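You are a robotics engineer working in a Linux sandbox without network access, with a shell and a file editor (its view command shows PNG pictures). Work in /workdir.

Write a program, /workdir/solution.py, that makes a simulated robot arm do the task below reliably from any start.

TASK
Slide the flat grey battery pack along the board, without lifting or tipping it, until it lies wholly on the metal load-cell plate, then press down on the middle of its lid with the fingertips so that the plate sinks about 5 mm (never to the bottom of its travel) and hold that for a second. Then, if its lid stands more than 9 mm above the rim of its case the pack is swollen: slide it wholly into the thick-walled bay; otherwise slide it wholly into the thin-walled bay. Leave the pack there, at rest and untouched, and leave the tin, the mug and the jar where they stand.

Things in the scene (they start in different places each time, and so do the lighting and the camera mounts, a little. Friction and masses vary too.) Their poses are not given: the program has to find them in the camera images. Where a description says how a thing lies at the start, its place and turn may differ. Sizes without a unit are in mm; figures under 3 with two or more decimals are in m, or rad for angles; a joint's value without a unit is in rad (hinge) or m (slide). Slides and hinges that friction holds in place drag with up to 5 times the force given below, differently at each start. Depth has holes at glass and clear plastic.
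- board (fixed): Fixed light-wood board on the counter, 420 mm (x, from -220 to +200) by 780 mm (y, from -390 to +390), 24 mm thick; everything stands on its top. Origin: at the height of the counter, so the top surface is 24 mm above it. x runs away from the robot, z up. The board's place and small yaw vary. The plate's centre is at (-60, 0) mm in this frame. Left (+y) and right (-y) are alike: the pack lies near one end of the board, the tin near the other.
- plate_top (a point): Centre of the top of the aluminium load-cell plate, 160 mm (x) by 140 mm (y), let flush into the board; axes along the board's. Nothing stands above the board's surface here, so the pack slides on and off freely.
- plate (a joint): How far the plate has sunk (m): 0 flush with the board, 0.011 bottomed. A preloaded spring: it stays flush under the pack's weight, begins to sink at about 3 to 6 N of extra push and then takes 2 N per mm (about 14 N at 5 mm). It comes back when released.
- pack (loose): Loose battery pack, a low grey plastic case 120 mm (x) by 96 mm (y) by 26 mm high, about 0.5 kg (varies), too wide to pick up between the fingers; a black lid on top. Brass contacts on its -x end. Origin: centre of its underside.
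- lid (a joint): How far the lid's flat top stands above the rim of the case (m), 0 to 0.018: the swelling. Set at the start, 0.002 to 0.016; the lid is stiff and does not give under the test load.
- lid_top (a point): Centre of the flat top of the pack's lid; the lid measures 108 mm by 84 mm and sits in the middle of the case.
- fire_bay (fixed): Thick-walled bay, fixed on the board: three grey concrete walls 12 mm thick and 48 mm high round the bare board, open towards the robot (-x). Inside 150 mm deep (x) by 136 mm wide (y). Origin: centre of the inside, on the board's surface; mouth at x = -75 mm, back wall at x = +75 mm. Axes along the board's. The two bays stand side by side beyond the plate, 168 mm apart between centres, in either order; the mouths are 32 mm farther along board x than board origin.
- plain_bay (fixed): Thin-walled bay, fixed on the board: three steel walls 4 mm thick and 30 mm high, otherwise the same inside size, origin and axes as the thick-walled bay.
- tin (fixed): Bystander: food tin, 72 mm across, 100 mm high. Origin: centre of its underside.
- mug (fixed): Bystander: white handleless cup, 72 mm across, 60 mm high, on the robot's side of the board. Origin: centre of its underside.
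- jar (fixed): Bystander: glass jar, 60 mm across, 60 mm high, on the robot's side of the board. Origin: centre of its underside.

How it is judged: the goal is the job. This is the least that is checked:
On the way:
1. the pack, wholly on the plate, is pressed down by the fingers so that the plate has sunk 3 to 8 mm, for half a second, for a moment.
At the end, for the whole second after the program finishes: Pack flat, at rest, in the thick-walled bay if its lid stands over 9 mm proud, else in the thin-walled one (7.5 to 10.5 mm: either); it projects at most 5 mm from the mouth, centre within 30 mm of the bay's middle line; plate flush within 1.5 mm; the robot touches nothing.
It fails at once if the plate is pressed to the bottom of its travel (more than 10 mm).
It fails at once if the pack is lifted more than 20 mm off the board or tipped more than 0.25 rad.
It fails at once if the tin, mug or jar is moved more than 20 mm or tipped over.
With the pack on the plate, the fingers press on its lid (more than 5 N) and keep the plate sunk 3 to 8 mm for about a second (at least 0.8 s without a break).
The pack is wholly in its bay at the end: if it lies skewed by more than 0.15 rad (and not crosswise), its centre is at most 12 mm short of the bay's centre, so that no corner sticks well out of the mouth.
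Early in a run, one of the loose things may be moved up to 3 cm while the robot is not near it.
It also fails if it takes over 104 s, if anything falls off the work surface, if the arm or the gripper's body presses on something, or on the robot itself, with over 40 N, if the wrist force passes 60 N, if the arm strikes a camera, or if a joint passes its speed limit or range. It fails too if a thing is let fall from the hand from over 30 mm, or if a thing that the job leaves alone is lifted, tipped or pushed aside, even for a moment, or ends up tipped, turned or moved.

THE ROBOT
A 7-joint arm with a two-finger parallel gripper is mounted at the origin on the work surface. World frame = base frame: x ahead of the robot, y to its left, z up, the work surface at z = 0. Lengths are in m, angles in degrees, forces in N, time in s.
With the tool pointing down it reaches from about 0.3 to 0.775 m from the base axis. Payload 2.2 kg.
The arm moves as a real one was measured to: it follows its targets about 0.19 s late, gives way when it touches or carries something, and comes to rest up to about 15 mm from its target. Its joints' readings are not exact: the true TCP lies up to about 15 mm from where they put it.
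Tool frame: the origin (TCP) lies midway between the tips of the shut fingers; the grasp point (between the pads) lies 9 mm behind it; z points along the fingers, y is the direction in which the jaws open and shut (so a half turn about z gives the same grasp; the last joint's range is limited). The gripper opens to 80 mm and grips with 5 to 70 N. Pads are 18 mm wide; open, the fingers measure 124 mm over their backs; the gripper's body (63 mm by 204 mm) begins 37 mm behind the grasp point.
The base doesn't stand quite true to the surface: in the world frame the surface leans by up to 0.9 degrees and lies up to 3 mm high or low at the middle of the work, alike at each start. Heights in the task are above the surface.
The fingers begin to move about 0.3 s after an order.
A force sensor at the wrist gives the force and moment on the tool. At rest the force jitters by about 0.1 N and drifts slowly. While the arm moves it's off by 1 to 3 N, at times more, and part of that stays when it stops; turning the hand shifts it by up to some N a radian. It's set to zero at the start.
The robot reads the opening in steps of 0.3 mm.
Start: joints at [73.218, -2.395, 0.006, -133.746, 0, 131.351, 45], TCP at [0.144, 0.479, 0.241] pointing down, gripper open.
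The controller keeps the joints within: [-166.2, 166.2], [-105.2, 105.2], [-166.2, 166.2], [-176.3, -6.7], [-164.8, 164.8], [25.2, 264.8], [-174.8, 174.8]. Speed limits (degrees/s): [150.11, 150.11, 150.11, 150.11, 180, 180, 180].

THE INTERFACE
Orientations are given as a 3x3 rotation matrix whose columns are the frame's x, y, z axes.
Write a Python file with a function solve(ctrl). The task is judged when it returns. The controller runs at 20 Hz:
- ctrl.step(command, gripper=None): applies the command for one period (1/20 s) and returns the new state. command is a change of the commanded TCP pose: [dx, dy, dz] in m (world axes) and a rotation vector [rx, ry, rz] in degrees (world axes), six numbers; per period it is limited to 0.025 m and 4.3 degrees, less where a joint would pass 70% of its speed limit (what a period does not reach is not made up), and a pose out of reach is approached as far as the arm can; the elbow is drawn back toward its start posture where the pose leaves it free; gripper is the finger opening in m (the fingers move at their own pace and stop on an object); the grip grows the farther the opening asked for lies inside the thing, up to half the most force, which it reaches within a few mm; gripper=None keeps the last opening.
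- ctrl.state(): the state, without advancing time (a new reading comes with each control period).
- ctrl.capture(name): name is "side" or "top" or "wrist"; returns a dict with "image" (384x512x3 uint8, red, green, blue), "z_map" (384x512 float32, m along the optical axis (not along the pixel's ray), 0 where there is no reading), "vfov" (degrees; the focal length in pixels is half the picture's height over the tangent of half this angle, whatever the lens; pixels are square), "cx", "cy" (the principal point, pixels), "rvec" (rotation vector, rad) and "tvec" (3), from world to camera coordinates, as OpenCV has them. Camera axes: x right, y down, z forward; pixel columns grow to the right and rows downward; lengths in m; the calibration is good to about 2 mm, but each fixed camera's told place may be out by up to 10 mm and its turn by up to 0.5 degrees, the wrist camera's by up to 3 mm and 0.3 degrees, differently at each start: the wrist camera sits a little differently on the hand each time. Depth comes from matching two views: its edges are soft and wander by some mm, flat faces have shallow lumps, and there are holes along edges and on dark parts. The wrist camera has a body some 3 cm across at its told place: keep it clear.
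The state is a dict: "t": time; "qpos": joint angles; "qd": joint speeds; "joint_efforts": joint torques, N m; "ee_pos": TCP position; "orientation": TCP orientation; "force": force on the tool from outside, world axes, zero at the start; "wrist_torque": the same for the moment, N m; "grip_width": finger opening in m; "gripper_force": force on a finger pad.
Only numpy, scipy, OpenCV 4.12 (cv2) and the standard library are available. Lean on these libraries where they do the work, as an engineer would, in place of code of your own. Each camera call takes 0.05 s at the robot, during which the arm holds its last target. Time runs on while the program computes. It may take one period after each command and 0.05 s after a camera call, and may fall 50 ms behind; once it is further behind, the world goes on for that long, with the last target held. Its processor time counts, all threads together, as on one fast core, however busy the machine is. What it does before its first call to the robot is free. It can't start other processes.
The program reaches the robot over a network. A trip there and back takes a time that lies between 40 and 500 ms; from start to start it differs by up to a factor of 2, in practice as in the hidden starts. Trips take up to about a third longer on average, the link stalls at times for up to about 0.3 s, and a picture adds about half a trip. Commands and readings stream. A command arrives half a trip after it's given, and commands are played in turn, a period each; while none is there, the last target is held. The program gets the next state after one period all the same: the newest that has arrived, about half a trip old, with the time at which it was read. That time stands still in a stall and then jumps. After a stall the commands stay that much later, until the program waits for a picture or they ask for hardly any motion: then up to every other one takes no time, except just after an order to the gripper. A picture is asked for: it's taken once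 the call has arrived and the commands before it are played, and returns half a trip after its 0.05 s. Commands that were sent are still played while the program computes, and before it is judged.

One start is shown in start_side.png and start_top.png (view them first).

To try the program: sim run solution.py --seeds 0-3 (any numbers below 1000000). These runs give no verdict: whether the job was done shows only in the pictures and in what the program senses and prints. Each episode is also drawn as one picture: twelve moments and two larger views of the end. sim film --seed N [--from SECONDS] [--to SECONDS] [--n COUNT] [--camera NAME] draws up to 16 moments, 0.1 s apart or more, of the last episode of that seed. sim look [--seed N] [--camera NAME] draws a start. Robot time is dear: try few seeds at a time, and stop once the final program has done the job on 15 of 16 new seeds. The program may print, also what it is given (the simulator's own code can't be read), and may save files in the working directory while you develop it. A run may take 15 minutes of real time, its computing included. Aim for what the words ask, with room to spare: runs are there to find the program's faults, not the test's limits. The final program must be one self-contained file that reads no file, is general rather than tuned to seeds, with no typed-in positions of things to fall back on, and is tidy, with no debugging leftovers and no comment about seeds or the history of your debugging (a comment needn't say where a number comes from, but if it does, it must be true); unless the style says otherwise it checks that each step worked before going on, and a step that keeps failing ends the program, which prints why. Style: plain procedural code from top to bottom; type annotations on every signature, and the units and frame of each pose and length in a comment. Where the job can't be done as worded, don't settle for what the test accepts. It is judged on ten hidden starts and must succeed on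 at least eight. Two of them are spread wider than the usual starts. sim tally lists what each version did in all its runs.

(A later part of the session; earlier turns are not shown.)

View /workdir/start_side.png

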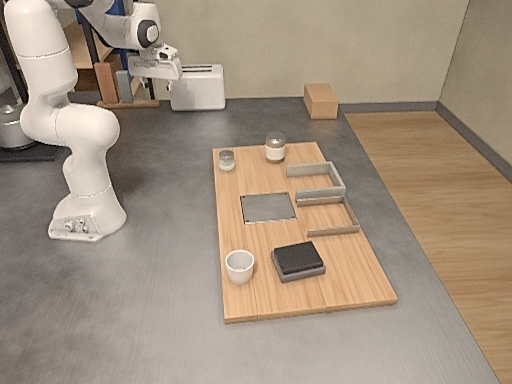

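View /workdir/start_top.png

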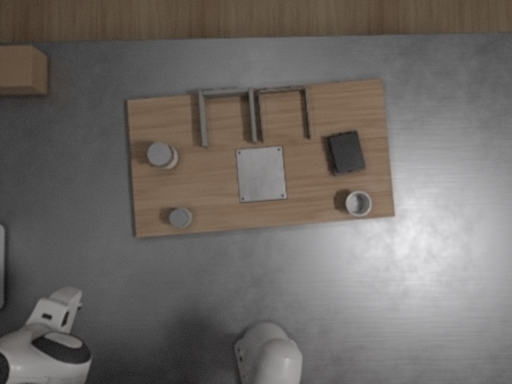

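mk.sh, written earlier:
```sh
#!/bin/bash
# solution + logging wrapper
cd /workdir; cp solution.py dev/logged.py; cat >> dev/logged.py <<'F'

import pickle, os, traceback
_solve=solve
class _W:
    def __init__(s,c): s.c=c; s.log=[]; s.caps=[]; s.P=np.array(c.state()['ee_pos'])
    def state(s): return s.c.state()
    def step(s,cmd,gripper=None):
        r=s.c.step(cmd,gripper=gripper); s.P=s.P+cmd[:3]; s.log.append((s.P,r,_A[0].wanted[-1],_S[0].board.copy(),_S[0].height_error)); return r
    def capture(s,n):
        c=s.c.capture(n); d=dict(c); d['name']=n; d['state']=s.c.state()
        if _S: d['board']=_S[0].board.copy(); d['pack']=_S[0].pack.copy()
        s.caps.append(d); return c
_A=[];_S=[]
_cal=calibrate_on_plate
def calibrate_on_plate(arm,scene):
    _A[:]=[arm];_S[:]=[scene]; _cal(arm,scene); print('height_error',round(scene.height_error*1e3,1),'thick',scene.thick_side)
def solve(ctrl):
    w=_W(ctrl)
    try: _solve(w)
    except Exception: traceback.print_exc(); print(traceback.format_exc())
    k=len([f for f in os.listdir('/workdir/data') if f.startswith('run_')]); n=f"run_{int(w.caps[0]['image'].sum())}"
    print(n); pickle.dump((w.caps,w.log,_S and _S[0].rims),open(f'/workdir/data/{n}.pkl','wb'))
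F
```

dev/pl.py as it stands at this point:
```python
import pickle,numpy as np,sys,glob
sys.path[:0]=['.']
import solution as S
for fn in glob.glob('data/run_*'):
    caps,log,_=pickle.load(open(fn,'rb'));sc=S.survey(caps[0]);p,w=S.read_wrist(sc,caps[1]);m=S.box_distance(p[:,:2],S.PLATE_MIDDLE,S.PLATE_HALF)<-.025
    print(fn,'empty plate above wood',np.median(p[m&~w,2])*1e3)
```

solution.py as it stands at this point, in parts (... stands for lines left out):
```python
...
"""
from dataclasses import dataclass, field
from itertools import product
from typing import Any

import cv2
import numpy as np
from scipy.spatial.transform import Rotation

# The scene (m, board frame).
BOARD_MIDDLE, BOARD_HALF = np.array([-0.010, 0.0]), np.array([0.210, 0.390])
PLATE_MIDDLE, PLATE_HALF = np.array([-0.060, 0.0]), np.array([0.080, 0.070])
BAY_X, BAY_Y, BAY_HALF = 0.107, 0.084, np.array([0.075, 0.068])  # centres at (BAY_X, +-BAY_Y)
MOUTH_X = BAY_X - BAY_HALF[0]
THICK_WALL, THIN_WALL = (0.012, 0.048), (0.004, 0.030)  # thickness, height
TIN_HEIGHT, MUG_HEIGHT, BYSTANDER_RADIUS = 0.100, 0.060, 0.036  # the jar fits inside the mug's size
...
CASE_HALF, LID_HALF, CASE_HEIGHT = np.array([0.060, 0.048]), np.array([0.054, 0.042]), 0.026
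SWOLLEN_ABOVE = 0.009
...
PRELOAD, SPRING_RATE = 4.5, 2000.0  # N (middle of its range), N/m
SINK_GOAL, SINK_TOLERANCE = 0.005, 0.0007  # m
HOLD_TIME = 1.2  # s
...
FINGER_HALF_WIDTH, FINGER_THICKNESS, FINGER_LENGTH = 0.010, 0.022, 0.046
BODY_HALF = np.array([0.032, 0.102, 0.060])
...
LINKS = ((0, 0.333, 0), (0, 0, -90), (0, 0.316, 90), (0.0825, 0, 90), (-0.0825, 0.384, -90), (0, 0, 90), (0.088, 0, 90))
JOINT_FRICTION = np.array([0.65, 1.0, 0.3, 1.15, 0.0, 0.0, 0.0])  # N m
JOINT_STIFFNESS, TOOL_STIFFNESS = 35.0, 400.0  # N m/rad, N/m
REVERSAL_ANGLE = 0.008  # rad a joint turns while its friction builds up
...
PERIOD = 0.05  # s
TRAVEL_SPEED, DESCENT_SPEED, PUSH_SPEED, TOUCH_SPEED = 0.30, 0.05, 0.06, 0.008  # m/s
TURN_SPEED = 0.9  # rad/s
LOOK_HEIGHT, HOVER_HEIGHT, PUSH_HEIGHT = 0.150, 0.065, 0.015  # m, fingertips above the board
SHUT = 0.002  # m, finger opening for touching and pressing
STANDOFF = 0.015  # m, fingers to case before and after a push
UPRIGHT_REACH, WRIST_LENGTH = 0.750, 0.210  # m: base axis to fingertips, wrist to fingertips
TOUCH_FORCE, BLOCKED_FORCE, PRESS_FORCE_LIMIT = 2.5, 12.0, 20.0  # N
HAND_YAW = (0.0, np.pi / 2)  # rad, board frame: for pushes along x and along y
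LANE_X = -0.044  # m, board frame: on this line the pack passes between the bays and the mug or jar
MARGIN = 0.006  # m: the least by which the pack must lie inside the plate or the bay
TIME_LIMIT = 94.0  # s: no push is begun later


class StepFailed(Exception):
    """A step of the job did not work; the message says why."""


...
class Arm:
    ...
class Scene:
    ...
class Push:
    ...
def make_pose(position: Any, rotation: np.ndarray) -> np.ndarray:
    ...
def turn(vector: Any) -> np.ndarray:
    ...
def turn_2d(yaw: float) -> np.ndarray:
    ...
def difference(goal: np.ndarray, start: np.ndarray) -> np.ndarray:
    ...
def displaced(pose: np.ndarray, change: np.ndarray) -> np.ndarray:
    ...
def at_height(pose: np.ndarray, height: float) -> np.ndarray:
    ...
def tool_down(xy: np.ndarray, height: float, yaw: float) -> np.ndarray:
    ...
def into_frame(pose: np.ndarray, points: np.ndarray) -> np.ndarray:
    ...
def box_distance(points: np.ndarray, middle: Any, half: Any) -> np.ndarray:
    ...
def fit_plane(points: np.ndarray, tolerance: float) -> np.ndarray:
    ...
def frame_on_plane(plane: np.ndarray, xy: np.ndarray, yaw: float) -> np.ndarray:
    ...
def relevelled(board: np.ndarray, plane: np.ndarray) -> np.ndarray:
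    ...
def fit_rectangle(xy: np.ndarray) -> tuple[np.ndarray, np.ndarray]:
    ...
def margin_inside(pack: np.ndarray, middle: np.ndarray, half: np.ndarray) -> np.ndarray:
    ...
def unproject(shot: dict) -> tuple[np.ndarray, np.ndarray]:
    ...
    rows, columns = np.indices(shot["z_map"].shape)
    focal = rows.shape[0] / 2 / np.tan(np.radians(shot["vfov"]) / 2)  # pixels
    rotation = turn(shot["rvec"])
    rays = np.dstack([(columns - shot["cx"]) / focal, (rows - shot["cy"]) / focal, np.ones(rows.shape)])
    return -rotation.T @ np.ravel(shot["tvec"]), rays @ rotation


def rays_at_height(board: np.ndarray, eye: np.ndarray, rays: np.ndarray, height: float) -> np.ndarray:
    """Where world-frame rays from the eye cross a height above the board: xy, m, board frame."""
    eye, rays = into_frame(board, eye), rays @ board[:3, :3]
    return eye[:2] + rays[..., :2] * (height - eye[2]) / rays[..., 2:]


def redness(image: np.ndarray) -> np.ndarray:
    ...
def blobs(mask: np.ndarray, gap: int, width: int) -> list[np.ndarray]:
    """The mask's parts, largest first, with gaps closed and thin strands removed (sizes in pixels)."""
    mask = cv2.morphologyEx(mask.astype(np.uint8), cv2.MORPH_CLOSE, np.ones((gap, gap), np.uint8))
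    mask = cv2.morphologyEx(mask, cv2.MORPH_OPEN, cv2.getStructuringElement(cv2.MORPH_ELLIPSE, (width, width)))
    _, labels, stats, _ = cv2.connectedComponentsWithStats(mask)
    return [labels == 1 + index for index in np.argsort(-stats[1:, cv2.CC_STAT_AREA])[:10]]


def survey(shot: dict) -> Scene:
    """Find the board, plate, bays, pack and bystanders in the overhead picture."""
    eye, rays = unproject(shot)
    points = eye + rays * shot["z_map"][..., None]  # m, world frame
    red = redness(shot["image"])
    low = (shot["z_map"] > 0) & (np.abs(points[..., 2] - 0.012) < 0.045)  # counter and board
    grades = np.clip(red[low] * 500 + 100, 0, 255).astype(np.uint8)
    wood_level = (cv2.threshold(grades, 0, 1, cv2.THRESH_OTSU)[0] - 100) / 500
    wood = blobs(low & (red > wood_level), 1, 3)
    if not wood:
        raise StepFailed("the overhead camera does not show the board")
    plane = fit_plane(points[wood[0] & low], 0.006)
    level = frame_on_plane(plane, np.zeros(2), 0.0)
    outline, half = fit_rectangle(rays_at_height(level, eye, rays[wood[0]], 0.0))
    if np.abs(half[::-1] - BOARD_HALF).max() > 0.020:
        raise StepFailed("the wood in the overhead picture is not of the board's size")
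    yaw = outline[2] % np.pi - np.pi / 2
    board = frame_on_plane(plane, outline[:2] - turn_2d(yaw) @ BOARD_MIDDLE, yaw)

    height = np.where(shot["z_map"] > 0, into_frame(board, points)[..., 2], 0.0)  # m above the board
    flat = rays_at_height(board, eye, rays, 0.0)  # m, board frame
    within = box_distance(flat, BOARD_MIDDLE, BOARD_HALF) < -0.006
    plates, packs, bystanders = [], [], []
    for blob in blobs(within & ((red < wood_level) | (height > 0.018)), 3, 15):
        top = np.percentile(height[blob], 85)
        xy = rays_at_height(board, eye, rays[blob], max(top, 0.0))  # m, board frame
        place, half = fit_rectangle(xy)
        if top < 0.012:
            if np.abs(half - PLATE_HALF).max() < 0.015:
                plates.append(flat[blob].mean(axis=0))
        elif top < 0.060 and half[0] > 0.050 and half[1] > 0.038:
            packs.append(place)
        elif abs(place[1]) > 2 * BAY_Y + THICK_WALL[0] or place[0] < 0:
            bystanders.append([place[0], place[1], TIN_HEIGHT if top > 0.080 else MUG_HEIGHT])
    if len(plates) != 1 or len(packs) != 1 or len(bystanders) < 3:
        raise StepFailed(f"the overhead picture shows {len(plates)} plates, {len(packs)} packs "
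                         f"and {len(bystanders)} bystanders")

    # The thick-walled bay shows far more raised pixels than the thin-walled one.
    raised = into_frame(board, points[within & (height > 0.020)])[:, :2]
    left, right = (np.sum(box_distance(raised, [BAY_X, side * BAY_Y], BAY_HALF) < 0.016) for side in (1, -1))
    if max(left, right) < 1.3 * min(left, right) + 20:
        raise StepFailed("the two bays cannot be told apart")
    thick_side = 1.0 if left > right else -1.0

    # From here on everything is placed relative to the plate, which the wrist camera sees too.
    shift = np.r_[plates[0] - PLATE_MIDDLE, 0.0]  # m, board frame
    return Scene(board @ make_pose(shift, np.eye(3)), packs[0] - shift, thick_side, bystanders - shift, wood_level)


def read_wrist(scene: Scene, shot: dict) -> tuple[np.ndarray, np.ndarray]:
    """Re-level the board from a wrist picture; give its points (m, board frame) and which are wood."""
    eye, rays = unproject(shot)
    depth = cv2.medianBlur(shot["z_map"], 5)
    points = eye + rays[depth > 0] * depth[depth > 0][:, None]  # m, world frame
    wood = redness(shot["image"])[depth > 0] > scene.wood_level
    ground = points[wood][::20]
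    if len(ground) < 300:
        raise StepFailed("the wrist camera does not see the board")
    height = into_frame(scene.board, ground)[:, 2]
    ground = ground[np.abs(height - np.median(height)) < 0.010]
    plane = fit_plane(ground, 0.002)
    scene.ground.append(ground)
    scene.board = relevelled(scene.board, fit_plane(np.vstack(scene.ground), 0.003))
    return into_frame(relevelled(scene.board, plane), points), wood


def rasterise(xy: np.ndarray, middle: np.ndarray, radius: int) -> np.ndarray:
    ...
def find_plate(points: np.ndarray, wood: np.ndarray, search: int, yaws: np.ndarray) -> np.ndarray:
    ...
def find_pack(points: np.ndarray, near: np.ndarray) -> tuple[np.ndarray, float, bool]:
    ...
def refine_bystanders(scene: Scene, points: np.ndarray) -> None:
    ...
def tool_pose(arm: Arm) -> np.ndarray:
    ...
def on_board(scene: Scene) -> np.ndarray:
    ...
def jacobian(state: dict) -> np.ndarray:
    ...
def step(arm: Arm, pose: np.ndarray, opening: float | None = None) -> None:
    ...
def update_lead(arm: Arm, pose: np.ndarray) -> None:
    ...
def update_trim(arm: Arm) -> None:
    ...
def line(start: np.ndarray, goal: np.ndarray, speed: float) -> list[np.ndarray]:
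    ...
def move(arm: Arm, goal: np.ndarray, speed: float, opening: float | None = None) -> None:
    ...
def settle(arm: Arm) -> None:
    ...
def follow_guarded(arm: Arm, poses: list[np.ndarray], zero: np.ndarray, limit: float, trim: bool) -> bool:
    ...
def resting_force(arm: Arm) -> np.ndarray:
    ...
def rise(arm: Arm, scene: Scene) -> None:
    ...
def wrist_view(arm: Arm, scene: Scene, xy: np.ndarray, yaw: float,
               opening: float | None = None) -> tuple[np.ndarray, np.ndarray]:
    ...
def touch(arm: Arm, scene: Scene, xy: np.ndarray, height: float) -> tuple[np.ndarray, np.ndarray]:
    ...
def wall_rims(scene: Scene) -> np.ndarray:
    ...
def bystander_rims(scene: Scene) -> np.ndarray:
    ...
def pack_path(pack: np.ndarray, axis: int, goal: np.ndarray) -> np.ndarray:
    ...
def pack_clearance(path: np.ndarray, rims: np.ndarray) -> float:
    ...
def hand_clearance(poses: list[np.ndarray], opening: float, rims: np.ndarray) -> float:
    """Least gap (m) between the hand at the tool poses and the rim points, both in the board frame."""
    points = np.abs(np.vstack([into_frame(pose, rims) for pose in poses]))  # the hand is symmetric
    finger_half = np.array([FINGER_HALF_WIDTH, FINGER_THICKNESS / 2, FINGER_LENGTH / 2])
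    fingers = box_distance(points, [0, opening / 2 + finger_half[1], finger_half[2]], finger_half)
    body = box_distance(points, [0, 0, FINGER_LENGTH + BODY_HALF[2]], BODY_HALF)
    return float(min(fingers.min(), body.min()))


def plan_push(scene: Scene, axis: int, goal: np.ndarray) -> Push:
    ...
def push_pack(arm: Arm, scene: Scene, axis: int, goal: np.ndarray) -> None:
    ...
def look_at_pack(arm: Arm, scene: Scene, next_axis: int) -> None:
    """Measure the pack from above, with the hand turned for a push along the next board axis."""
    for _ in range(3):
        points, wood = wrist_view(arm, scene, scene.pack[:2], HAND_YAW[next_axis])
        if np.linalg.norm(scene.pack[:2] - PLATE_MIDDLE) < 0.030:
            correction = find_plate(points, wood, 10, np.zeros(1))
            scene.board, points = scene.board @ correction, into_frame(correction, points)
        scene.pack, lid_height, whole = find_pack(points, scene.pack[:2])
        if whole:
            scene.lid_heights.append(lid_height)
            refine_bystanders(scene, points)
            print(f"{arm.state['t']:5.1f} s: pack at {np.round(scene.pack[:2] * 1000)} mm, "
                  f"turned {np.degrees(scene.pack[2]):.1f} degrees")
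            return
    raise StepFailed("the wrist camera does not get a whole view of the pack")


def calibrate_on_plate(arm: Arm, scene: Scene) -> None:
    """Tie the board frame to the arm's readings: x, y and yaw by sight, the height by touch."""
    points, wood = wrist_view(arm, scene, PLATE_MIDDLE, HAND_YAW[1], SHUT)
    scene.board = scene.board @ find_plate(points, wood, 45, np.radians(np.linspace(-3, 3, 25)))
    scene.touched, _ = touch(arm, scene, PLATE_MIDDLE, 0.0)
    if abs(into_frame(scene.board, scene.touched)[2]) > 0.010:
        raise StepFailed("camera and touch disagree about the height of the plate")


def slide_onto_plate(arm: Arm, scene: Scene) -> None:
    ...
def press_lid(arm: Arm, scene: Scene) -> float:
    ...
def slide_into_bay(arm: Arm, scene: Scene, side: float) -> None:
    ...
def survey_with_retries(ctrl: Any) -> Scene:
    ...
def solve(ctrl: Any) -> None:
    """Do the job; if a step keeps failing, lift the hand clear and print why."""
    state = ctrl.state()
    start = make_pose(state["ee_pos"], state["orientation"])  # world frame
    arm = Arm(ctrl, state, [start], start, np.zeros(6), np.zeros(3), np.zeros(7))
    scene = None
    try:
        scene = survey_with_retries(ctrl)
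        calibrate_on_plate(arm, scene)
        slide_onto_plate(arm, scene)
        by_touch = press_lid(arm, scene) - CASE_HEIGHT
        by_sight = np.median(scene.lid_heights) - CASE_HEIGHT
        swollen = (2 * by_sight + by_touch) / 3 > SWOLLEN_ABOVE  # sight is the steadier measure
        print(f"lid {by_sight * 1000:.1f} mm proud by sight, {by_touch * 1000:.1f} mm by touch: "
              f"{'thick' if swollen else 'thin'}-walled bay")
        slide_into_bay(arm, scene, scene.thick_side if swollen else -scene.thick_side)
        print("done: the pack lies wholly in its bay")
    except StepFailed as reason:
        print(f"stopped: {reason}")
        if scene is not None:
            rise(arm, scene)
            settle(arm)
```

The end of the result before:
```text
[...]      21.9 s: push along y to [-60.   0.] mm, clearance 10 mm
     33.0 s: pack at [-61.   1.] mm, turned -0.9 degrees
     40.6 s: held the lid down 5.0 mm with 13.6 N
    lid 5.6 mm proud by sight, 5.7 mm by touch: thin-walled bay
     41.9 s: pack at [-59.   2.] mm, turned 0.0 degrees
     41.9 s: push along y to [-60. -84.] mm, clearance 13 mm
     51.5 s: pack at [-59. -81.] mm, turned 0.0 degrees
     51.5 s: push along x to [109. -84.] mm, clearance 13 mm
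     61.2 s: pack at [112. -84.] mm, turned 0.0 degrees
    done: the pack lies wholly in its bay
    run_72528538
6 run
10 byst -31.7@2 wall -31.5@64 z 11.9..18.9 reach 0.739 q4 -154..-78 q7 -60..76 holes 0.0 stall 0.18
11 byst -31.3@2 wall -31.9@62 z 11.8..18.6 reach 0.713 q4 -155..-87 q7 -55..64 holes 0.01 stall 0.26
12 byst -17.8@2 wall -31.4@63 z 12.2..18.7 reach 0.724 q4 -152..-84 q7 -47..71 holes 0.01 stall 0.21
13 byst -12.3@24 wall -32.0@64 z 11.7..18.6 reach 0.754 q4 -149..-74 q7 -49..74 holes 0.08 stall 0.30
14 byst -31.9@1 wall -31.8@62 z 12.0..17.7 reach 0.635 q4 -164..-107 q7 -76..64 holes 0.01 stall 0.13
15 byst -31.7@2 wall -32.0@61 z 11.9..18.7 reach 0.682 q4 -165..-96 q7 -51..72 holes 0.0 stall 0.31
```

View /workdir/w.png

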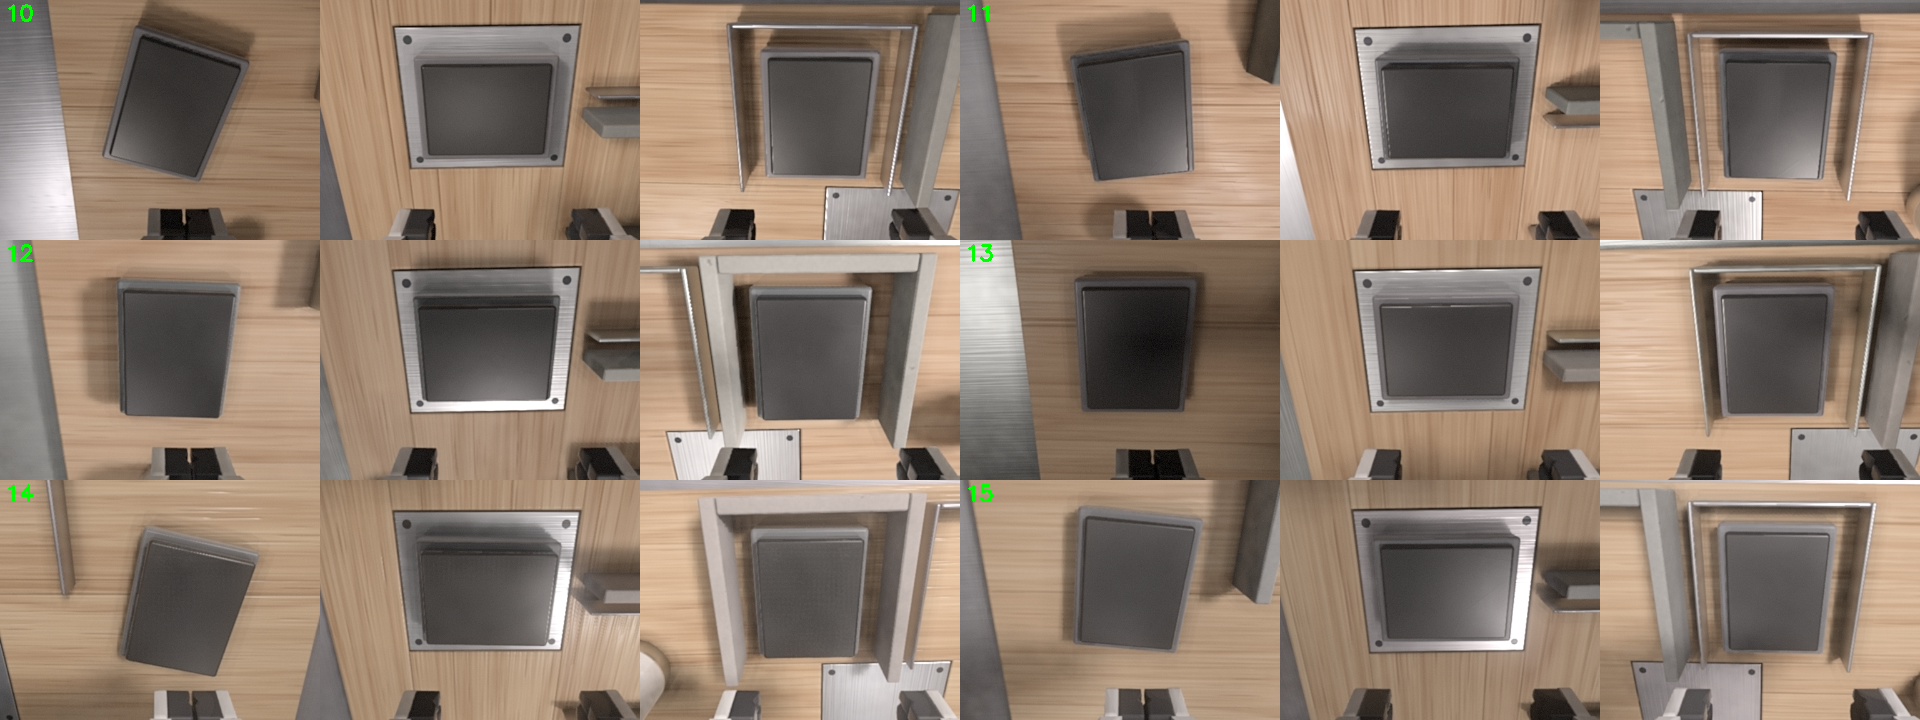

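```bash
cd /workdir; cat > dev/edit3.py <<'E'
s=open('solution.py').read()
def rep(a,b):
    global s
    assert s.count(a)==1,(s.count(a),a)
    s=s.replace(a,b)
rep('''    points = np.abs(np.vstack([into_frame(pose, rims) for pose in poses]))  # the hand is symmetric
''','''    points = np.vstack([into_frame(pose, rims) for pose in poses])  # m, tool frame
    points[:, 1] = np.abs(points[:, 1])  # the two fingers mirror each other
''')
rep("finger_half[1], finger_half[2]], finger_half)","finger_half[1], -finger_half[2]], finger_half)")
rep("[0, 0, FINGER_LENGTH + BODY_HALF[2]]","[0, 0, -FINGER_LENGTH - BODY_HALF[2]]")
rep('''    depth = cv2.medianBlur(shot["z_map"], 5)
''','''    depth = cleaned_depth(shot)
''')
rep('''def read_wrist(''','''def cleaned_depth(shot: dict) -> np.ndarray:
    """The depth map (m), smoothed, with holes on dark parts filled from the nearest reading."""
    depth, grey = shot["z_map"], cv2.cvtColor(shot["image"], cv2.COLOR_RGB2GRAY)
    rows, columns = distance_transform_edt(depth == 0, return_distances=False, return_indices=True)
    return cv2.medianBlur(np.where(grey < 0.4 * np.median(grey), depth[rows, columns], depth), 5)


def read_wrist(''')
rep("from scipy.spatial","from scipy.ndimage import distance_transform_edt\nfrom scipy.spatial")
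open('solution.py','w').write(s)
E
python3 dev/edit3.py; python3 dev/st.py o.txt; cat > dev/k.py <<'E'
import pickle,numpy as np,sys,cv2,glob,copy
sys.path[:0]=['.']
import solution as S
np.set_printoptions(suppress=True,precision=1)
caps,log,_=pickle.load(open('data/run_64962193.pkl','rb'));c=caps[2];sc=S.survey(caps[0])
g=cv2.cvtColor(c['image'],7);print(np.median(g),[(b,round((c['z_map'][:320][(g[:320]>=b)&(g[:320]<b+4)]==0).mean(),2)) for b in range(4,40,4)])
rng=np.random.default_rng(0)
for frac in (0,.3,.6,.8,.95):
    d=dict(c);n=cv2.GaussianBlur(rng.normal(size=g.shape),(0,0),4);d['z_map']=np.where((g<25)&(n<np.quantile(n,frac)),0,c['z_map']).astype('f4')
    sc.board=c['board'];sc.ground=[];p,w=S.read_wrist(sc,d);k,h,ok=S.find_pack(p,c['pack'][:2]);print(frac,k*[1e3,1e3,57],h,ok)
# where is the outer wall end seen, in the views before the long push?
for fn in glob.glob('data/run_*'):
    caps,log,_=pickle.load(open(fn,'rb'));sc=S.survey(caps[0]);o=[]
    for c in caps[2:4]+caps[-1:]:
        sc.board=c['board'];sc.ground=[];p,w=S.read_wrist(sc,c)
        u=p[(abs(abs(p[:,1])-.157)<.015)&(p[:,2]>.012)&(p[:,2]<.05)&(p[:,0]>.0)&(p[:,0]<.07)]
        o.append((np.percentile(u[:,0],2)*1e3).round(1) if len(u)>100 else None)
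    print(fn,'wall end x (true 32):',*o)
E
python3 dev/k.py
```

```text
10 byst 7.0@57 wall -3.1@10 z 11.9..18.9 reach 0.739 q4 -154..-78 q7 -60..76 holes 0.0 stall 0.18
11 byst 9.2@26 wall -2.3@10 z 11.8..18.6 reach 0.713 q4 -155..-87 q7 -55..64 holes 0.01 stall 0.26
12 byst 7.8@27 wall -5.9@10 z 12.2..18.7 reach 0.724 q4 -152..-84 q7 -47..71 holes 0.01 stall 0.21
13 byst 7.4@28 wall -4.6@10 z 11.7..18.6 reach 0.754 q4 -149..-74 q7 -49..74 holes 0.08 stall 0.30
14 byst 11.1@28 wall -2.7@9 z 12.0..17.7 reach 0.635 q4 -164..-107 q7 -76..64 holes 0.01 stall 0.13
15 byst 9.3@27 wall -3.9@9 z 11.9..18.7 reach 0.682 q4 -165..-96 q7 -51..72 holes 0.0 stall 0.31
100.0 [(4, np.float64(0.11)), (8, np.float64(0.17)), (12, np.float64(0.2)), (16, np.float64(0.2)), (20, np.float64(0.2)), (24, np.float64(0.19)), (28, np.float64(0.16)), (32, np.float64(0.08)), (36, np.float64(0.01))]
0 [ 12.1 285.6   1.2] 0.031059779589885546 True
0.3 [ 12.  285.6   1.2] 0.031065061059265462 True
0.6 [ 12.1 285.6   1.2] 0.031070169223106604 True
0.8 [ 12.  285.6   1.2] 0.031071454483731668 True
0.95 [ 12.  285.6   1.2] 0.03107135092186392 True
data/run_64962193.pkl wall end x (true 32): None 39.4 11.9
data/run_65664771.pkl wall end x (true 32): 27.1 None 11.1
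data/run_64128323.pkl wall end x (true 32): 40.8 35.4 30.2
data/run_58752600.pkl wall end x (true 32): 35.1 36.8 23.8
data/run_68771829.pkl wall end x (true 32): None 39.6 15.9
data/run_62032644.pkl wall end x (true 32): 28.3 None 11.5
data/run_71316258.pkl wall end x (true 32): 27.5 None 5.5
data/run_70743436.pkl wall end x (true 32): 33.8 36.1 24.7
data/run_62283260.pkl wall end x (true 32): None 36.2 11.7
data/run_72528538.pkl wall end x (true 32): 38.8 35.2 11.6
```

```bash
cd /workdir; cat > dev/edit4.py <<'E'
s=open('solution.py').read()
def rep(a,b):
    global s
    assert s.count(a)==1,(s.count(a),a)
    s=s.replace(a,b)
rep("grey < 0.4 * np.median(grey)","grey < 45")
rep("    scene.touched, _ = touch(arm, scene, PLATE_MIDDLE, 0.0)\n","    spot = PLATE_MIDDLE - [0.030, 0.0]  # m, board frame: here the gripper's body clears the bay walls\n    scene.touched, _ = touch(arm, scene, spot, 0.0)\n")
rep('''        if np.linalg.norm(scene.pack[:2] - PLATE_MIDDLE) < 0.030:''','''        if np.linalg.norm(scene.pack[:2] - PLATE_MIDDLE) < 0.030:  # the plate's edges are in view''')
open('solution.py','w').write(s)
E
python3 dev/edit4.py; dev/mk.sh; sim run dev/logged.py --seeds 16-21 > o.txt; grep -v -e drawn -e printed o.txt; python3 dev/st.py o.txt
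```

View /workdir/w.png

```text
seed 16: ran (65.78 s, 0.88 s of it while the program computed)
  peaks (forces smoothed over 0.04 s; joint_speed as a share of its limit): {'wrist_N': 13.8, 'joint_speed': 0.55}
    height_error -3.0 thick -1.0
     12.7 s: pack at [ 30. 295.] mm, turned 7.1 degrees
     12.7 s: push along x to [-44. 295.] mm, clearance 39 mm
     22.4 s: pack at [-42. 296.] mm, turned 0.0 degrees
     22.4 s: push along y to [-60.   0.] mm, clearance 10 mm
     34.9 s: pack at [-61.   2.] mm, turned -0.8 degrees
     43.1 s: held the lid down 5.2 mm with 13.7 N
    lid 2.9 mm proud by sight, 2.8 mm by touch: thin-walled bay
     44.5 s: pack at [-61.   1.] mm, turned 0.0 degrees
     44.5 s: push along y to [-60.  84.] mm, clearance 13 mm
     54.1 s: pack at [-62.  85.] mm, turned 0.0 degrees
     54.1 s: push along x to [109.  84.] mm, clearance 13 mm
     64.0 s: pack at [112.  84.] mm, turned -0.7 degrees
    done: the pack lies wholly in its bay
    run_58405407
seed 17: ran (64.58 s, 0.85 s of it while the program computed)
  peaks (forces smoothed over 0.04 s; joint_speed as a share of its limit): {'wrist_N': 13.72, 'joint_speed': 0.56}
    height_error -1.9 thick 1.0
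     11.7 s: pack at [ 47. 287.] mm, turned 3.4 degrees
     11.7 s: push along x to [-44. 287.] mm, clearance 24 mm
     21.6 s: pack at [-42. 292.] mm, turned 0.0 degrees
     21.6 s: push along y to [-60.   0.] mm, clearance 10 mm
     33.5 s: pack at [-62.   6.] mm, turned 0.0 degrees
     41.4 s: held the lid down 5.3 mm with 13.6 N
    lid 6.8 mm proud by sight, 6.7 mm by touch: thin-walled bay
     42.7 s: pack at [-62.   5.] mm, turned 0.0 degrees
     42.7 s: push along y to [-60. -84.] mm, clearance 13 mm
     52.7 s: pack at [-59. -85.] mm, turned 0.0 degrees
     52.7 s: push along x to [109. -84.] mm, clearance 13 mm
     62.8 s: pack at [112. -85.] mm, turned 0.0 degrees
    done: the pack lies wholly in its bay
    run_61926839
seed 18: ran (66.82 s, 0.89 s of it while the program computed)
  peaks (forces smoothed over 0.04 s; joint_speed as a share of its limit): {'wrist_N': 13.71, 'joint_speed': 0.54}
    height_error -3.6 thick 1.0
     13.1 s: pack at [ 36. 295.] mm, turned 11.3 degrees
     13.1 s: push along x to [-44. 295.] mm, clearance 31 mm
     22.8 s: pack at [-41. 297.] mm, turned 0.0 degrees
     22.8 s: push along y to [-60.   0.] mm, clearance 10 mm
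     35.4 s: pack at [-61.   2.] mm, turned 0.0 degrees
     43.7 s: held the lid down 5.4 mm with 13.2 N
    lid 7.2 mm proud by sight, 7.2 mm by touch: thin-walled bay
     45.0 s: pack at [-61.   1.] mm, turned 0.0 degrees
     45.0 s: push along y to [-60. -84.] mm, clearance 13 mm
     54.5 s: pack at [-61. -85.] mm, turned 0.0 degrees
     54.5 s: push along x to [109. -84.] mm, clearance 13 mm
     65.1 s: pack at [111. -85.] mm, turned 0.0 degrees
    done: the pack lies wholly in its bay
    run_68768008
seed 19: ran (63.07 s, 0.9 s of it while the program computed)
  peaks (forces smoothed over 0.04 s; joint_speed as a share of its limit): {'wrist_N': 14.1, 'joint_speed': 0.46}
    height_error 0.7 thick 1.0
     12.1 s: pack at [   6. -273.] mm, turned -2.5 degrees
     12.1 s: push along x to [ -44. -273.] mm, clearance 34 mm
     21.3 s: pack at [ -44. -275.] mm, turned 0.0 degrees
     21.3 s: push along y to [-60.   0.] mm, clearance 10 mm
     32.9 s: pack at [-62.   0.] mm, turned 0.0 degrees
     41.0 s: held the lid down 4.7 mm with 14.3 N
    lid 9.7 mm proud by sight, 9.5 mm by touch: thick-walled bay
     42.2 s: pack at [-60.   1.] mm, turned 0.0 degrees
     42.2 s: push along y to [-60.  84.] mm, clearance 13 mm
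     51.5 s: pack at [-56.  88.] mm, turned -0.9 degrees
     51.5 s: push along x to [109.  84.] mm, clearance 13 mm
     61.2 s: pack at [112.  82.] mm, turned 0.0 degrees
    done: the pack lies wholly in its bay
    run_64563660
seed 20: ran (62.58 s, 0.82 s of it while the program computed)
  peaks (forces smoothed over 0.04 s; joint_speed as a share of its limit): {'wrist_N': 14.27, 'joint_speed': 0.53}
    height_error -1.8 thick 1.0
     11.8 s: pack at [-10. 258.] mm, turned 15.3 degrees
     11.8 s: push along x to [-44. 258.] mm, clearance 13 mm
     20.5 s: pack at [-42. 258.] mm, turned 0.9 degrees
     20.5 s: push along y to [-60.   0.] mm, clearance 10 mm
     32.2 s: pack at [-64.   1.] mm, turned 0.0 degrees
     40.3 s: held the lid down 5.1 mm with 14.3 N
    lid 3.8 mm proud by sight, 3.9 mm by touch: thin-walled bay
     41.6 s: pack at [-62.   1.] mm, turned 0.0 degrees
     41.6 s: push along y to [-60. -84.] mm, clearance 13 mm
     51.1 s: pack at [-62. -85.] mm, turned 1.2 degrees
     51.1 s: push along x to [109. -84.] mm, clearance 13 mm
     60.9 s: pack at [114. -83.] mm, turned 0.0 degrees
    done: the pack lies wholly in its bay
    run_64714137
seed 21: ran (65.18 s, 0.78 s of it while the program computed)
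  peaks (forces smoothed over 0.04 s; joint_speed as a share of its limit): {'wrist_N': 14.47, 'joint_speed': 0.46}
    height_error -2.9 thick 1.0
     13.6 s: pack at [  -6. -266.] mm, turned -12.0 degrees
     13.6 s: push along x to [ -44. -266.] mm, clearance 32 mm
     23.2 s: pack at [ -42. -265.] mm, turned 0.0 degrees
     23.2 s: push along y to [-60.   0.] mm, clearance 11 mm
     34.6 s: pack at [-61.   3.] mm, turned 0.0 degrees
     42.8 s: held the lid down 4.9 mm with 14.1 N
    lid 12.6 mm proud by sight, 12.8 mm by touch: thick-walled bay
     44.1 s: pack at [-59.   3.] mm, turned 0.0 degrees
     44.1 s: push along y to [-60.  84.] mm, clearance 13 mm
     53.6 s: pack at [-57.  85.] mm, turned 0.0 degrees
     53.6 s: push along x to [109.  84.] mm, clearance 11 mm
     63.4 s: pack at [114.  85.] mm, turned 0.0 degrees
    done: the pack lies wholly in its bay
    run_61440740
6 run
16 byst 9.2@28 wall 10.1@63 z 11.5..18.6 reach 0.750 q4 -153..-74 q7 -58..67 holes 0.04 stall 0.20
17 byst 9.4@27 wall 9.3@47 z 11.5..18.6 reach 0.709 q4 -165..-89 q7 -49..76 holes 0.01 stall 0.28
18 byst 9.0@28 wall 9.7@30 z 11.4..18.5 reach 0.775 q4 -153..-73 q7 -57..69 holes 0.01 stall 0.27
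19 byst 9.9@26 wall 9.9@60 z 11.9..18.5 reach 0.677 q4 -148..-98 q7 -67..75 holes 0.01 stall 0.22
20 byst 8.6@25 wall 9.7@27 z 11.7..19.2 reach 0.722 q4 -152..-84 q7 -46..70 holes 0.0 stall 0.23
21 byst 11.6@28 wall 9.1@62 z 12.1..18.9 reach 0.681 q4 -151..-97 q7 -70..59 holes 0.01 stall 0.12
```

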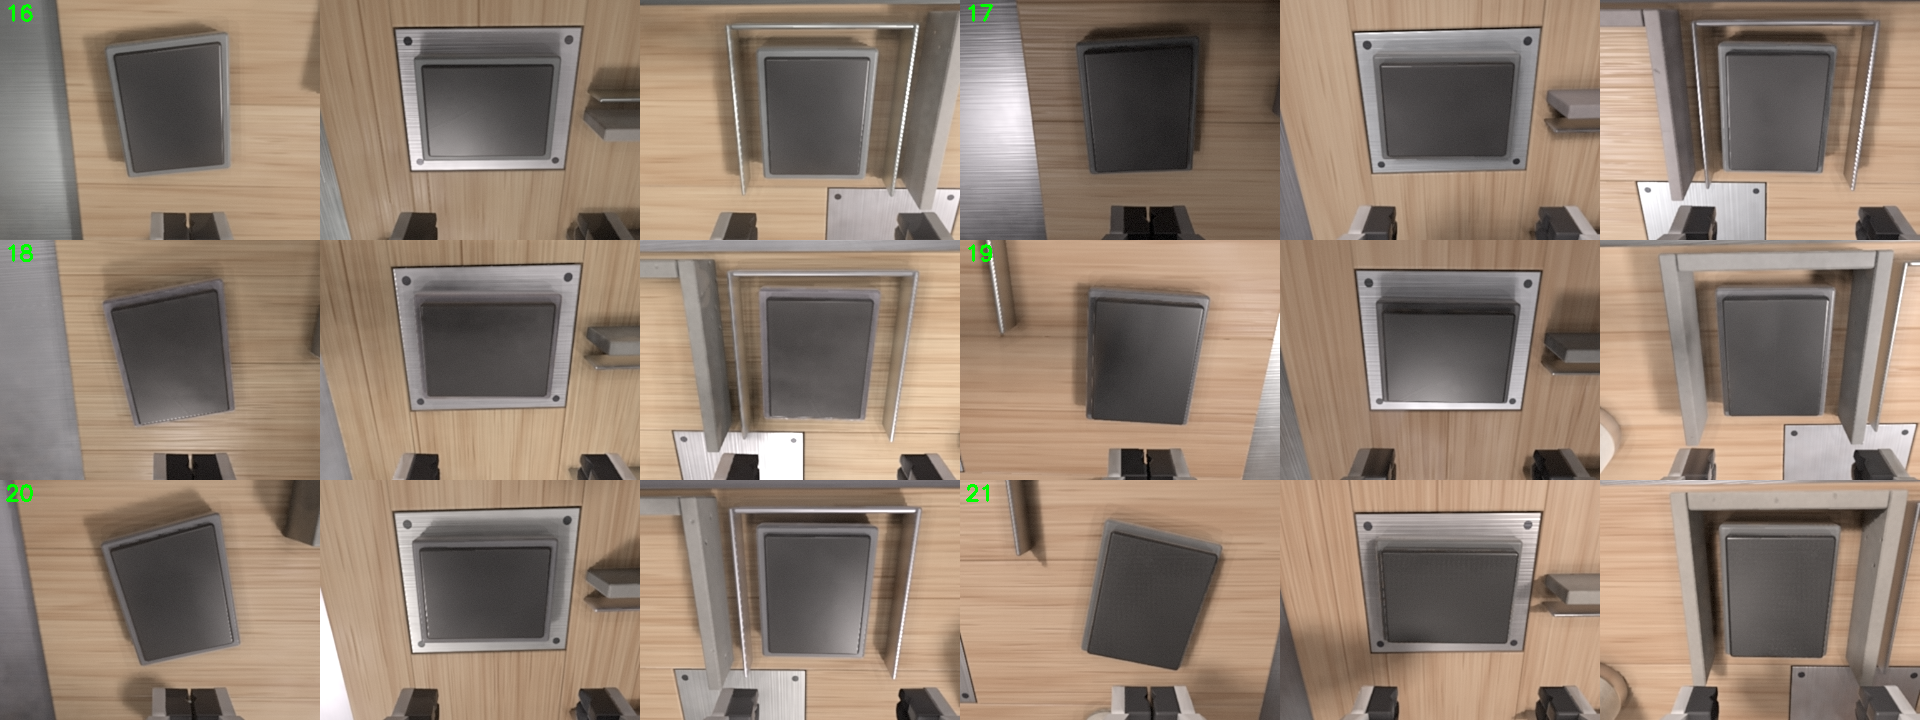

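```bash
cd /workdir; cat > dev/l.py <<'E'
import pickle,numpy as np,sys,cv2,glob
sys.path[:0]=['.']
import solution as S
np.set_printoptions(suppress=True,precision=3)
for fn in sorted(glob.glob('data/run_*')):
    caps,log,_=pickle.load(open(fn,'rb'));sc=S.survey(caps[0]);o=[]
    for c in (caps[1],caps[4]):
        sc.board=c['board'];sc.ground=[];p,w=S.read_wrist(sc,c);r=S.redness(c['image'])[S.cleaned_depth(c)>0]
        d=S.box_distance(p[:,:2],S.PLATE_MIDDLE,S.PLATE_HALF);f=abs(p[:,2])<.004
        if c is caps[4]: o+=[np.percentile(r[f&(d<-.004)],[50,95]),np.percentile(r[f&(d>.005)],[2,50])]
    print('level %.3f plate,wood'%sc.wood_level,*o)
out=[]
for i in list(range(1,7))+list(range(8,48)):
    I=cv2.imread(f'pics/look_{i}.png')[...,::-1].copy();r=S.redness(I)
    th=(cv2.threshold(np.clip(r[80:300]*500+100,0,255).astype('u1'),0,1,cv2.THRESH_OTSU)[0]-100)/500
    out.append(cv2.resize(((r>th)*255).astype('u1')[50:300,80:450],None,fx=.6,fy=.6))
out+=[out[0]*0]*2
cv2.imwrite('m.png',np.vstack([np.hstack(out[k:k+8]) for k in range(0,48,8)]))
E
python3 dev/l.py; cat > dev/n.py <<'E'
import numpy as np,sys
sys.path[:0]=['.']
import solution as S
np.set_printoptions(suppress=True,precision=0)
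rng=np.random.default_rng(0);n=0;bad=0;cnt={}
while n<150:
    sd=rng.choice([-1,1]);pk=np.array([rng.uniform(-.05,.075),sd*rng.uniform(.225,.325),rng.uniform(-.6,.6)])
    by=np.array([[rng.uniform(-.18,-.163),s*rng.uniform(.195,.3),.06] for s in (1,-1)]+[[rng.uniform(-.04,.05),-sd*rng.uniform(.235,.3),.1]])
    sc=S.Scene(S.make_pose([rng.uniform(.45,.62),rng.uniform(-.12,.12),.024],S.turn([0,0,rng.uniform(-.12,.12)])),pk,rng.choice([-1,1]),by,0)
    if S.pack_clearance(pk[None],np.vstack([S.wall_rims(sc),S.bystander_rims(sc)]))<.008: continue
    n+=1;tr=[]
    def push(arm,scene,ax,goal):
        p=S.plan_push(scene,ax,goal);path=S.pack_path(scene.pack,ax,goal);tr.append((ax,round(p.clearance*1e3),round(S.pack_clearance(path,S.wall_rims(scene))*1e3)))
        if p.clearance<.002: raise S.StepFailed('clear')
        scene.pack=p.pack
    S.push_pack=push;S.look_at_pack=lambda *a:None
    try:
        S.slide_onto_plate(None,sc);S.slide_into_bay(None,sc,rng.choice([-1,1]));cnt[len(tr)]=cnt.get(len(tr),0)+1
        if min(min(t[1:]) for t in tr)<4: print('tight',pk*[1e3,1e3,57],tr)
    except S.StepFailed as e: bad+=1;print(e,pk*[1e3,1e3,57],sc.thick_side,by[0 if sd>0 else 1]*1e3,tr)
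print(bad,n,cnt)
E
python3 dev/n.py
```

View /workdir/m.png

```text
level 0.058 plate,wood [0.01  0.015] [0.095 0.119]
level 0.062 plate,wood [0.009 0.011] [0.124 0.137]
level 0.052 plate,wood [0.024 0.029] [0.111 0.131]
level 0.048 plate,wood [-0.003 -0.001] [0.102 0.117]
level 0.050 plate,wood [0.01  0.015] [0.07  0.121]
level 0.054 plate,wood [0.011 0.013] [0.126 0.14 ]
level 0.056 plate,wood [0.01  0.013] [0.102 0.118]
level 0.062 plate,wood [0.001 0.003] [0.107 0.127]
level 0.054 plate,wood [0.015 0.019] [0.094 0.119]
level 0.054 plate,wood [0.01  0.012] [0.118 0.134]
level 0.058 plate,wood [0.011 0.016] [0.11  0.125]
level 0.046 plate,wood [0.008 0.01 ] [0.107 0.121]
level 0.058 plate,wood [0.017 0.02 ] [0.107 0.128]
level 0.064 plate,wood [0.014 0.016] [0.099 0.129]
level 0.056 plate,wood [0.012 0.019] [0.114 0.13 ]
level 0.052 plate,wood [0.015 0.022] [0.091 0.117]
clear [-16. 229. -33.] 1 [-166.  291.   60.] [(0, 0, 16)]
clear [  -8. -226.   30.] 1 [-164. -271.   60.] [(0, -2, 9)]
2 150 {4: 118, 3: 30}
```

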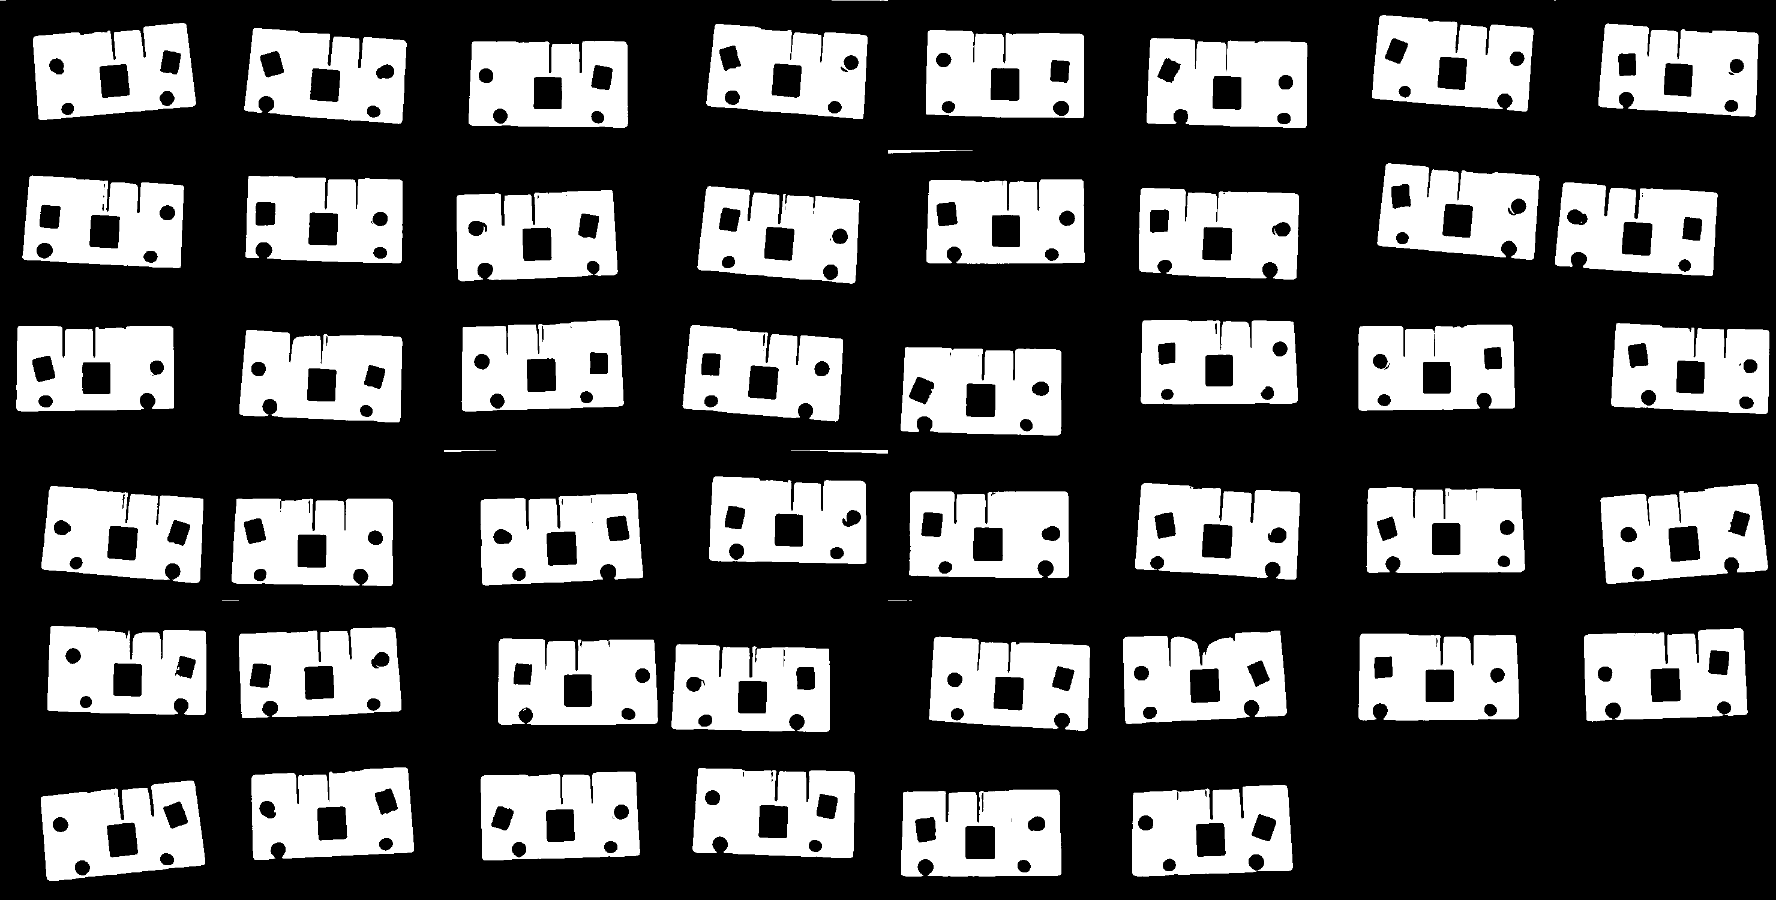

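```bash
cd /workdir; cp solution.py dev/prev.py; cat > dev/edit5.py <<'E'
s=open('solution.py').read()
def rep(a,b):
    global s
    assert s.count(a)==1,(s.count(a),a)
    s=s.replace(a,b)
a=s.index("def cleaned_depth");b=s.index("def read_wrist");cd=s[a:b];s=s[:a]+s[b:]
rep("def rays_at_height",cd+"def rays_at_height")
a=s.index("def survey(");b=s.index("def read_wrist")
s=s[:a]+'''def find_board(shot: dict) -> tuple[np.ndarray, float]:
    """The board's world pose in the overhead picture, and the redness that parts wood from grey."""
    eye, rays = unproject(shot)
    points = eye + rays * shot["z_map"][..., None]  # m, world frame
    red = redness(shot["image"])
    low = (shot["z_map"] > 0) & (np.abs(points[..., 2] - 0.012) < 0.045)  # counter and board
    grades = np.clip(red[low] * 500 + 100, 0, 255).astype(np.uint8)
    wood_level = (cv2.threshold(grades, 0, 1, cv2.THRESH_OTSU)[0] - 100) / 500
    wood = blobs(low & (red > wood_level), 1, 3)
    if not wood:
        raise StepFailed("the overhead camera does not show the board")
    plane = fit_plane(points[wood[0] & low], 0.006)
    level = frame_on_plane(plane, np.zeros(2), 0.0)
    outline, half = fit_rectangle(rays_at_height(level, eye, rays[wood[0]], 0.0))
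    if np.abs(half[::-1] - BOARD_HALF).max() > 0.020:
        raise StepFailed("the wood in the overhead picture is not of the board's size")
    yaw = outline[2] % np.pi - np.pi / 2
    return frame_on_plane(plane, outline[:2] - turn_2d(yaw) @ BOARD_MIDDLE, yaw), wood_level


def survey(shot: dict) -> Scene:
    """Find the board, the pack, the bystanders and the order of the bays in the overhead picture."""
    board, wood_level = find_board(shot)
    eye, rays = unproject(shot)
    depth = cleaned_depth(shot)
    points = into_frame(board, eye + rays * depth[..., None])  # m, board frame
    height = np.where(depth > 0, points[..., 2], 0.0)
    within = box_distance(rays_at_height(board, eye, rays, 0.0), BOARD_MIDDLE, BOARD_HALF) < -0.006
    raised = within & (height > 0.018)

    # The pack is the largest broad, low thing on the board.
    slabs = blobs(raised & (height < 0.055), 3, 21)
    if not slabs:
        raise StepFailed("the overhead camera does not show the pack")
    pack, half = fit_rectangle(rays_at_height(board, eye, rays[slabs[0]], np.median(height[slabs[0]])))
    if np.abs(half - CASE_HALF).max() > 0.020:
        raise StepFailed("nothing in the overhead picture is of the pack's size")

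    # Whatever else stands outside the bays is a bystander.
    bystanders = []
    for blob in blobs(raised | (within & (redness(shot["image"]) < wood_level)), 3, 15):
        top = np.percentile(height[blob], 85)
        x, y, _ = fit_rectangle(rays_at_height(board, eye, rays[blob], top))[0]
        in_bays = x > 0 and abs(y) < BAY_Y + BAY_HALF[1] + THICK_WALL[0]
        if top > 0.012 and not in_bays and not (blob & slabs[0]).any():
            bystanders.append([x, y, TIN_HEIGHT if top > 0.080 else MUG_HEIGHT])
    if len(bystanders) < 3:
        raise StepFailed("the overhead camera does not show all of the tin, the mug and the jar")

    # The thick-walled bay shows far more raised pixels than the thin-walled one.
    xy = points[raised & ~slabs[0], :2]
    left, right = (np.sum(box_distance(xy, [BAY_X, side * BAY_Y], BAY_HALF) < 0.016) for side in (1, -1))
    if max(left, right) < 1.3 * min(left, right) + 20:
        raise StepFailed("the two bays cannot be told apart")
    return Scene(board, pack, 1.0 if left > right else -1.0, np.array(bystanders), wood_level)


'''+s[b:]
rep("(2 * by_sight + by_touch) / 3 > SWOLLEN_ABOVE  # sight is the steadier measure","(by_sight + by_touch) / 2 > SWOLLEN_ABOVE")
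rep("TIME_LIMIT = 94.0","TIME_LIMIT = 91.0")
open('solution.py','w').write(s)
E
python3 dev/edit5.py; cat > dev/o.py <<'E'
import pickle,numpy as np,sys,glob
sys.path[:0]=['.','dev']
import solution as S,prev
np.set_printoptions(suppress=True,precision=0,linewidth=200)
for fn in sorted(glob.glob('data/run_*')):
    c=pickle.load(open(fn,'rb'))[0][0];a=S.survey(c);b=prev.survey(c)
    eye,rays=S.unproject(c);p=S.into_frame(a.board,eye+rays*S.cleaned_depth(c)[...,None]);xy=p[(p[...,2]>.018)&(p[...,2]<.2),:2]
    print((a.board-b.board)[:2,3]*1e3,(a.pack-b.pack)*[1e3,1e3,57],a.thick_side==b.thick_side,len(a.bystanders),np.array([x-b.bystanders[np.argmin(np.linalg.norm(b.bystanders-x,axis=1))] for x in a.bystanders])[:,:2].ravel()*1e3,[int(np.sum(S.box_distance(xy,[S.BAY_X,s*S.BAY_Y],S.BAY_HALF)<.016)) for s in (1,-1)])
E
python3 dev/o.py; dev/mk.sh; cp dev/logged.py dev/fault.py; cat >> dev/fault.py <<'E'
_pp=push_pack;_n=[0]
def push_pack(arm,scene,axis,goal):
    _n[0]+=1
    if _n[0]==1: scene.pack=scene.pack+[-0.030,0,0]; print('FAULT: pack believed 30 mm nearer')
    if axis==1 and _n[0]==3: goal=goal+[0,0.03*np.sign(scene.pack[1])]; print('FAULT: push 30 mm short')
    _pp(arm,scene,axis,goal)
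_sv=survey
def survey(shot):
    s=_sv(shot); s.pack=s.pack+[-0.03,0.02,0]; return s
E
sim run dev/fault.py --seeds 41 > o.txt; cat o.txt; python3 dev/st.py o.txt
```

```text
[-0.  2.] [ 0. -0.  1.] True 3 [-1. -2. -0. -1. -2. -2.] [2, 885]
[-2. -5.] [ 2.  6. -0.] True 3 [1. 4. 1. 5. 1. 5.] [43, 910]
[-2. -2.] [2. 2. 0.] True 3 [3. 3. 1. 3. 0. 2.] [932, 0]
[ 2. -2.] [-3.  3.  0.] True 3 [-2.  2. -3.  2. -2.  2.] [942, 0]
[-4.  0.] [ 5. -0.  6.] True 3 [ 2.  1.  4. -1.  4. -2.] [896, 0]
[ 2. -0.] [-1.  2. -1.] True 3 [-4. -0. -2.  1.  0.  1.] [12, 1006]
[-0.  3.] [ 2. -2. -2.] True 3 [ 1. -3. -1. -3.  1. -3.] [22, 896]
[-1.  3.] [ 0. -3. -4.] True 3 [ 1. -3.  1. -4. -1. -1.] [895, 1]
[2. 0.] [-4.  2. -2.] True 3 [-2. -0. -2. -0. -2. -0.] [910, 9]
[ 0. -3.] [3. 2. 0.] True 3 [ 0.  4. -0.  3. -1.  3.] [1, 901]
[-2. -2.] [ 2. -0.  5.] True 3 [4. 3. 4. 3. 2. 2.] [16, 893]
[1. 1.] [ 0.  3. -6.] True 3 [-1. -1. -1. -1. -1. -1.] [883, 11]
[1. 0.] [-0. -0. -0.] True 3 [-1. -0. -1. -0. -1. -0.] [0, 909]
[2. 1.] [-3. -0. -0.] True 3 [-2. -2. -2. -1. -2. -1.] [854, 3]
[2. 0.] [-1. -1. -2.] True 3 [-2. -1. -2.  1.  0. -0.] [14, 928]
[-4.  3.] [ 3. -2. -0.] True 3 [ 4. -2.  4. -2.  4. -2.] [867, 0]
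seed 41: ran (25.51 s, 0.5 s of it while the program computed)
  peaks (forces smoothed over 0.04 s; joint_speed as a share of its limit): {'wrist_N': 20.15, 'joint_speed': 0.41}
  printed:
    height_error -2.5 thick 1.0
     13.1 s: pack at [ -18. -272.] mm, turned 20.1 degrees
    FAULT: pack believed 30 mm nearer
     13.1 s: push along y to [-60.   0.] mm, clearance 12 mm
    the push was blocked
    stopped: the wrist camera does not find the pack
    run_67070928
seed 41 drawn, picture: /workdir/pics/film_32_41.png
1 run
41 byst 10.0@21 wall 22.8@10 z 15.3..19.1 reach 0.604 q4 -153..-113 q7 -90..45 holes 0.01 stall 0.14
```

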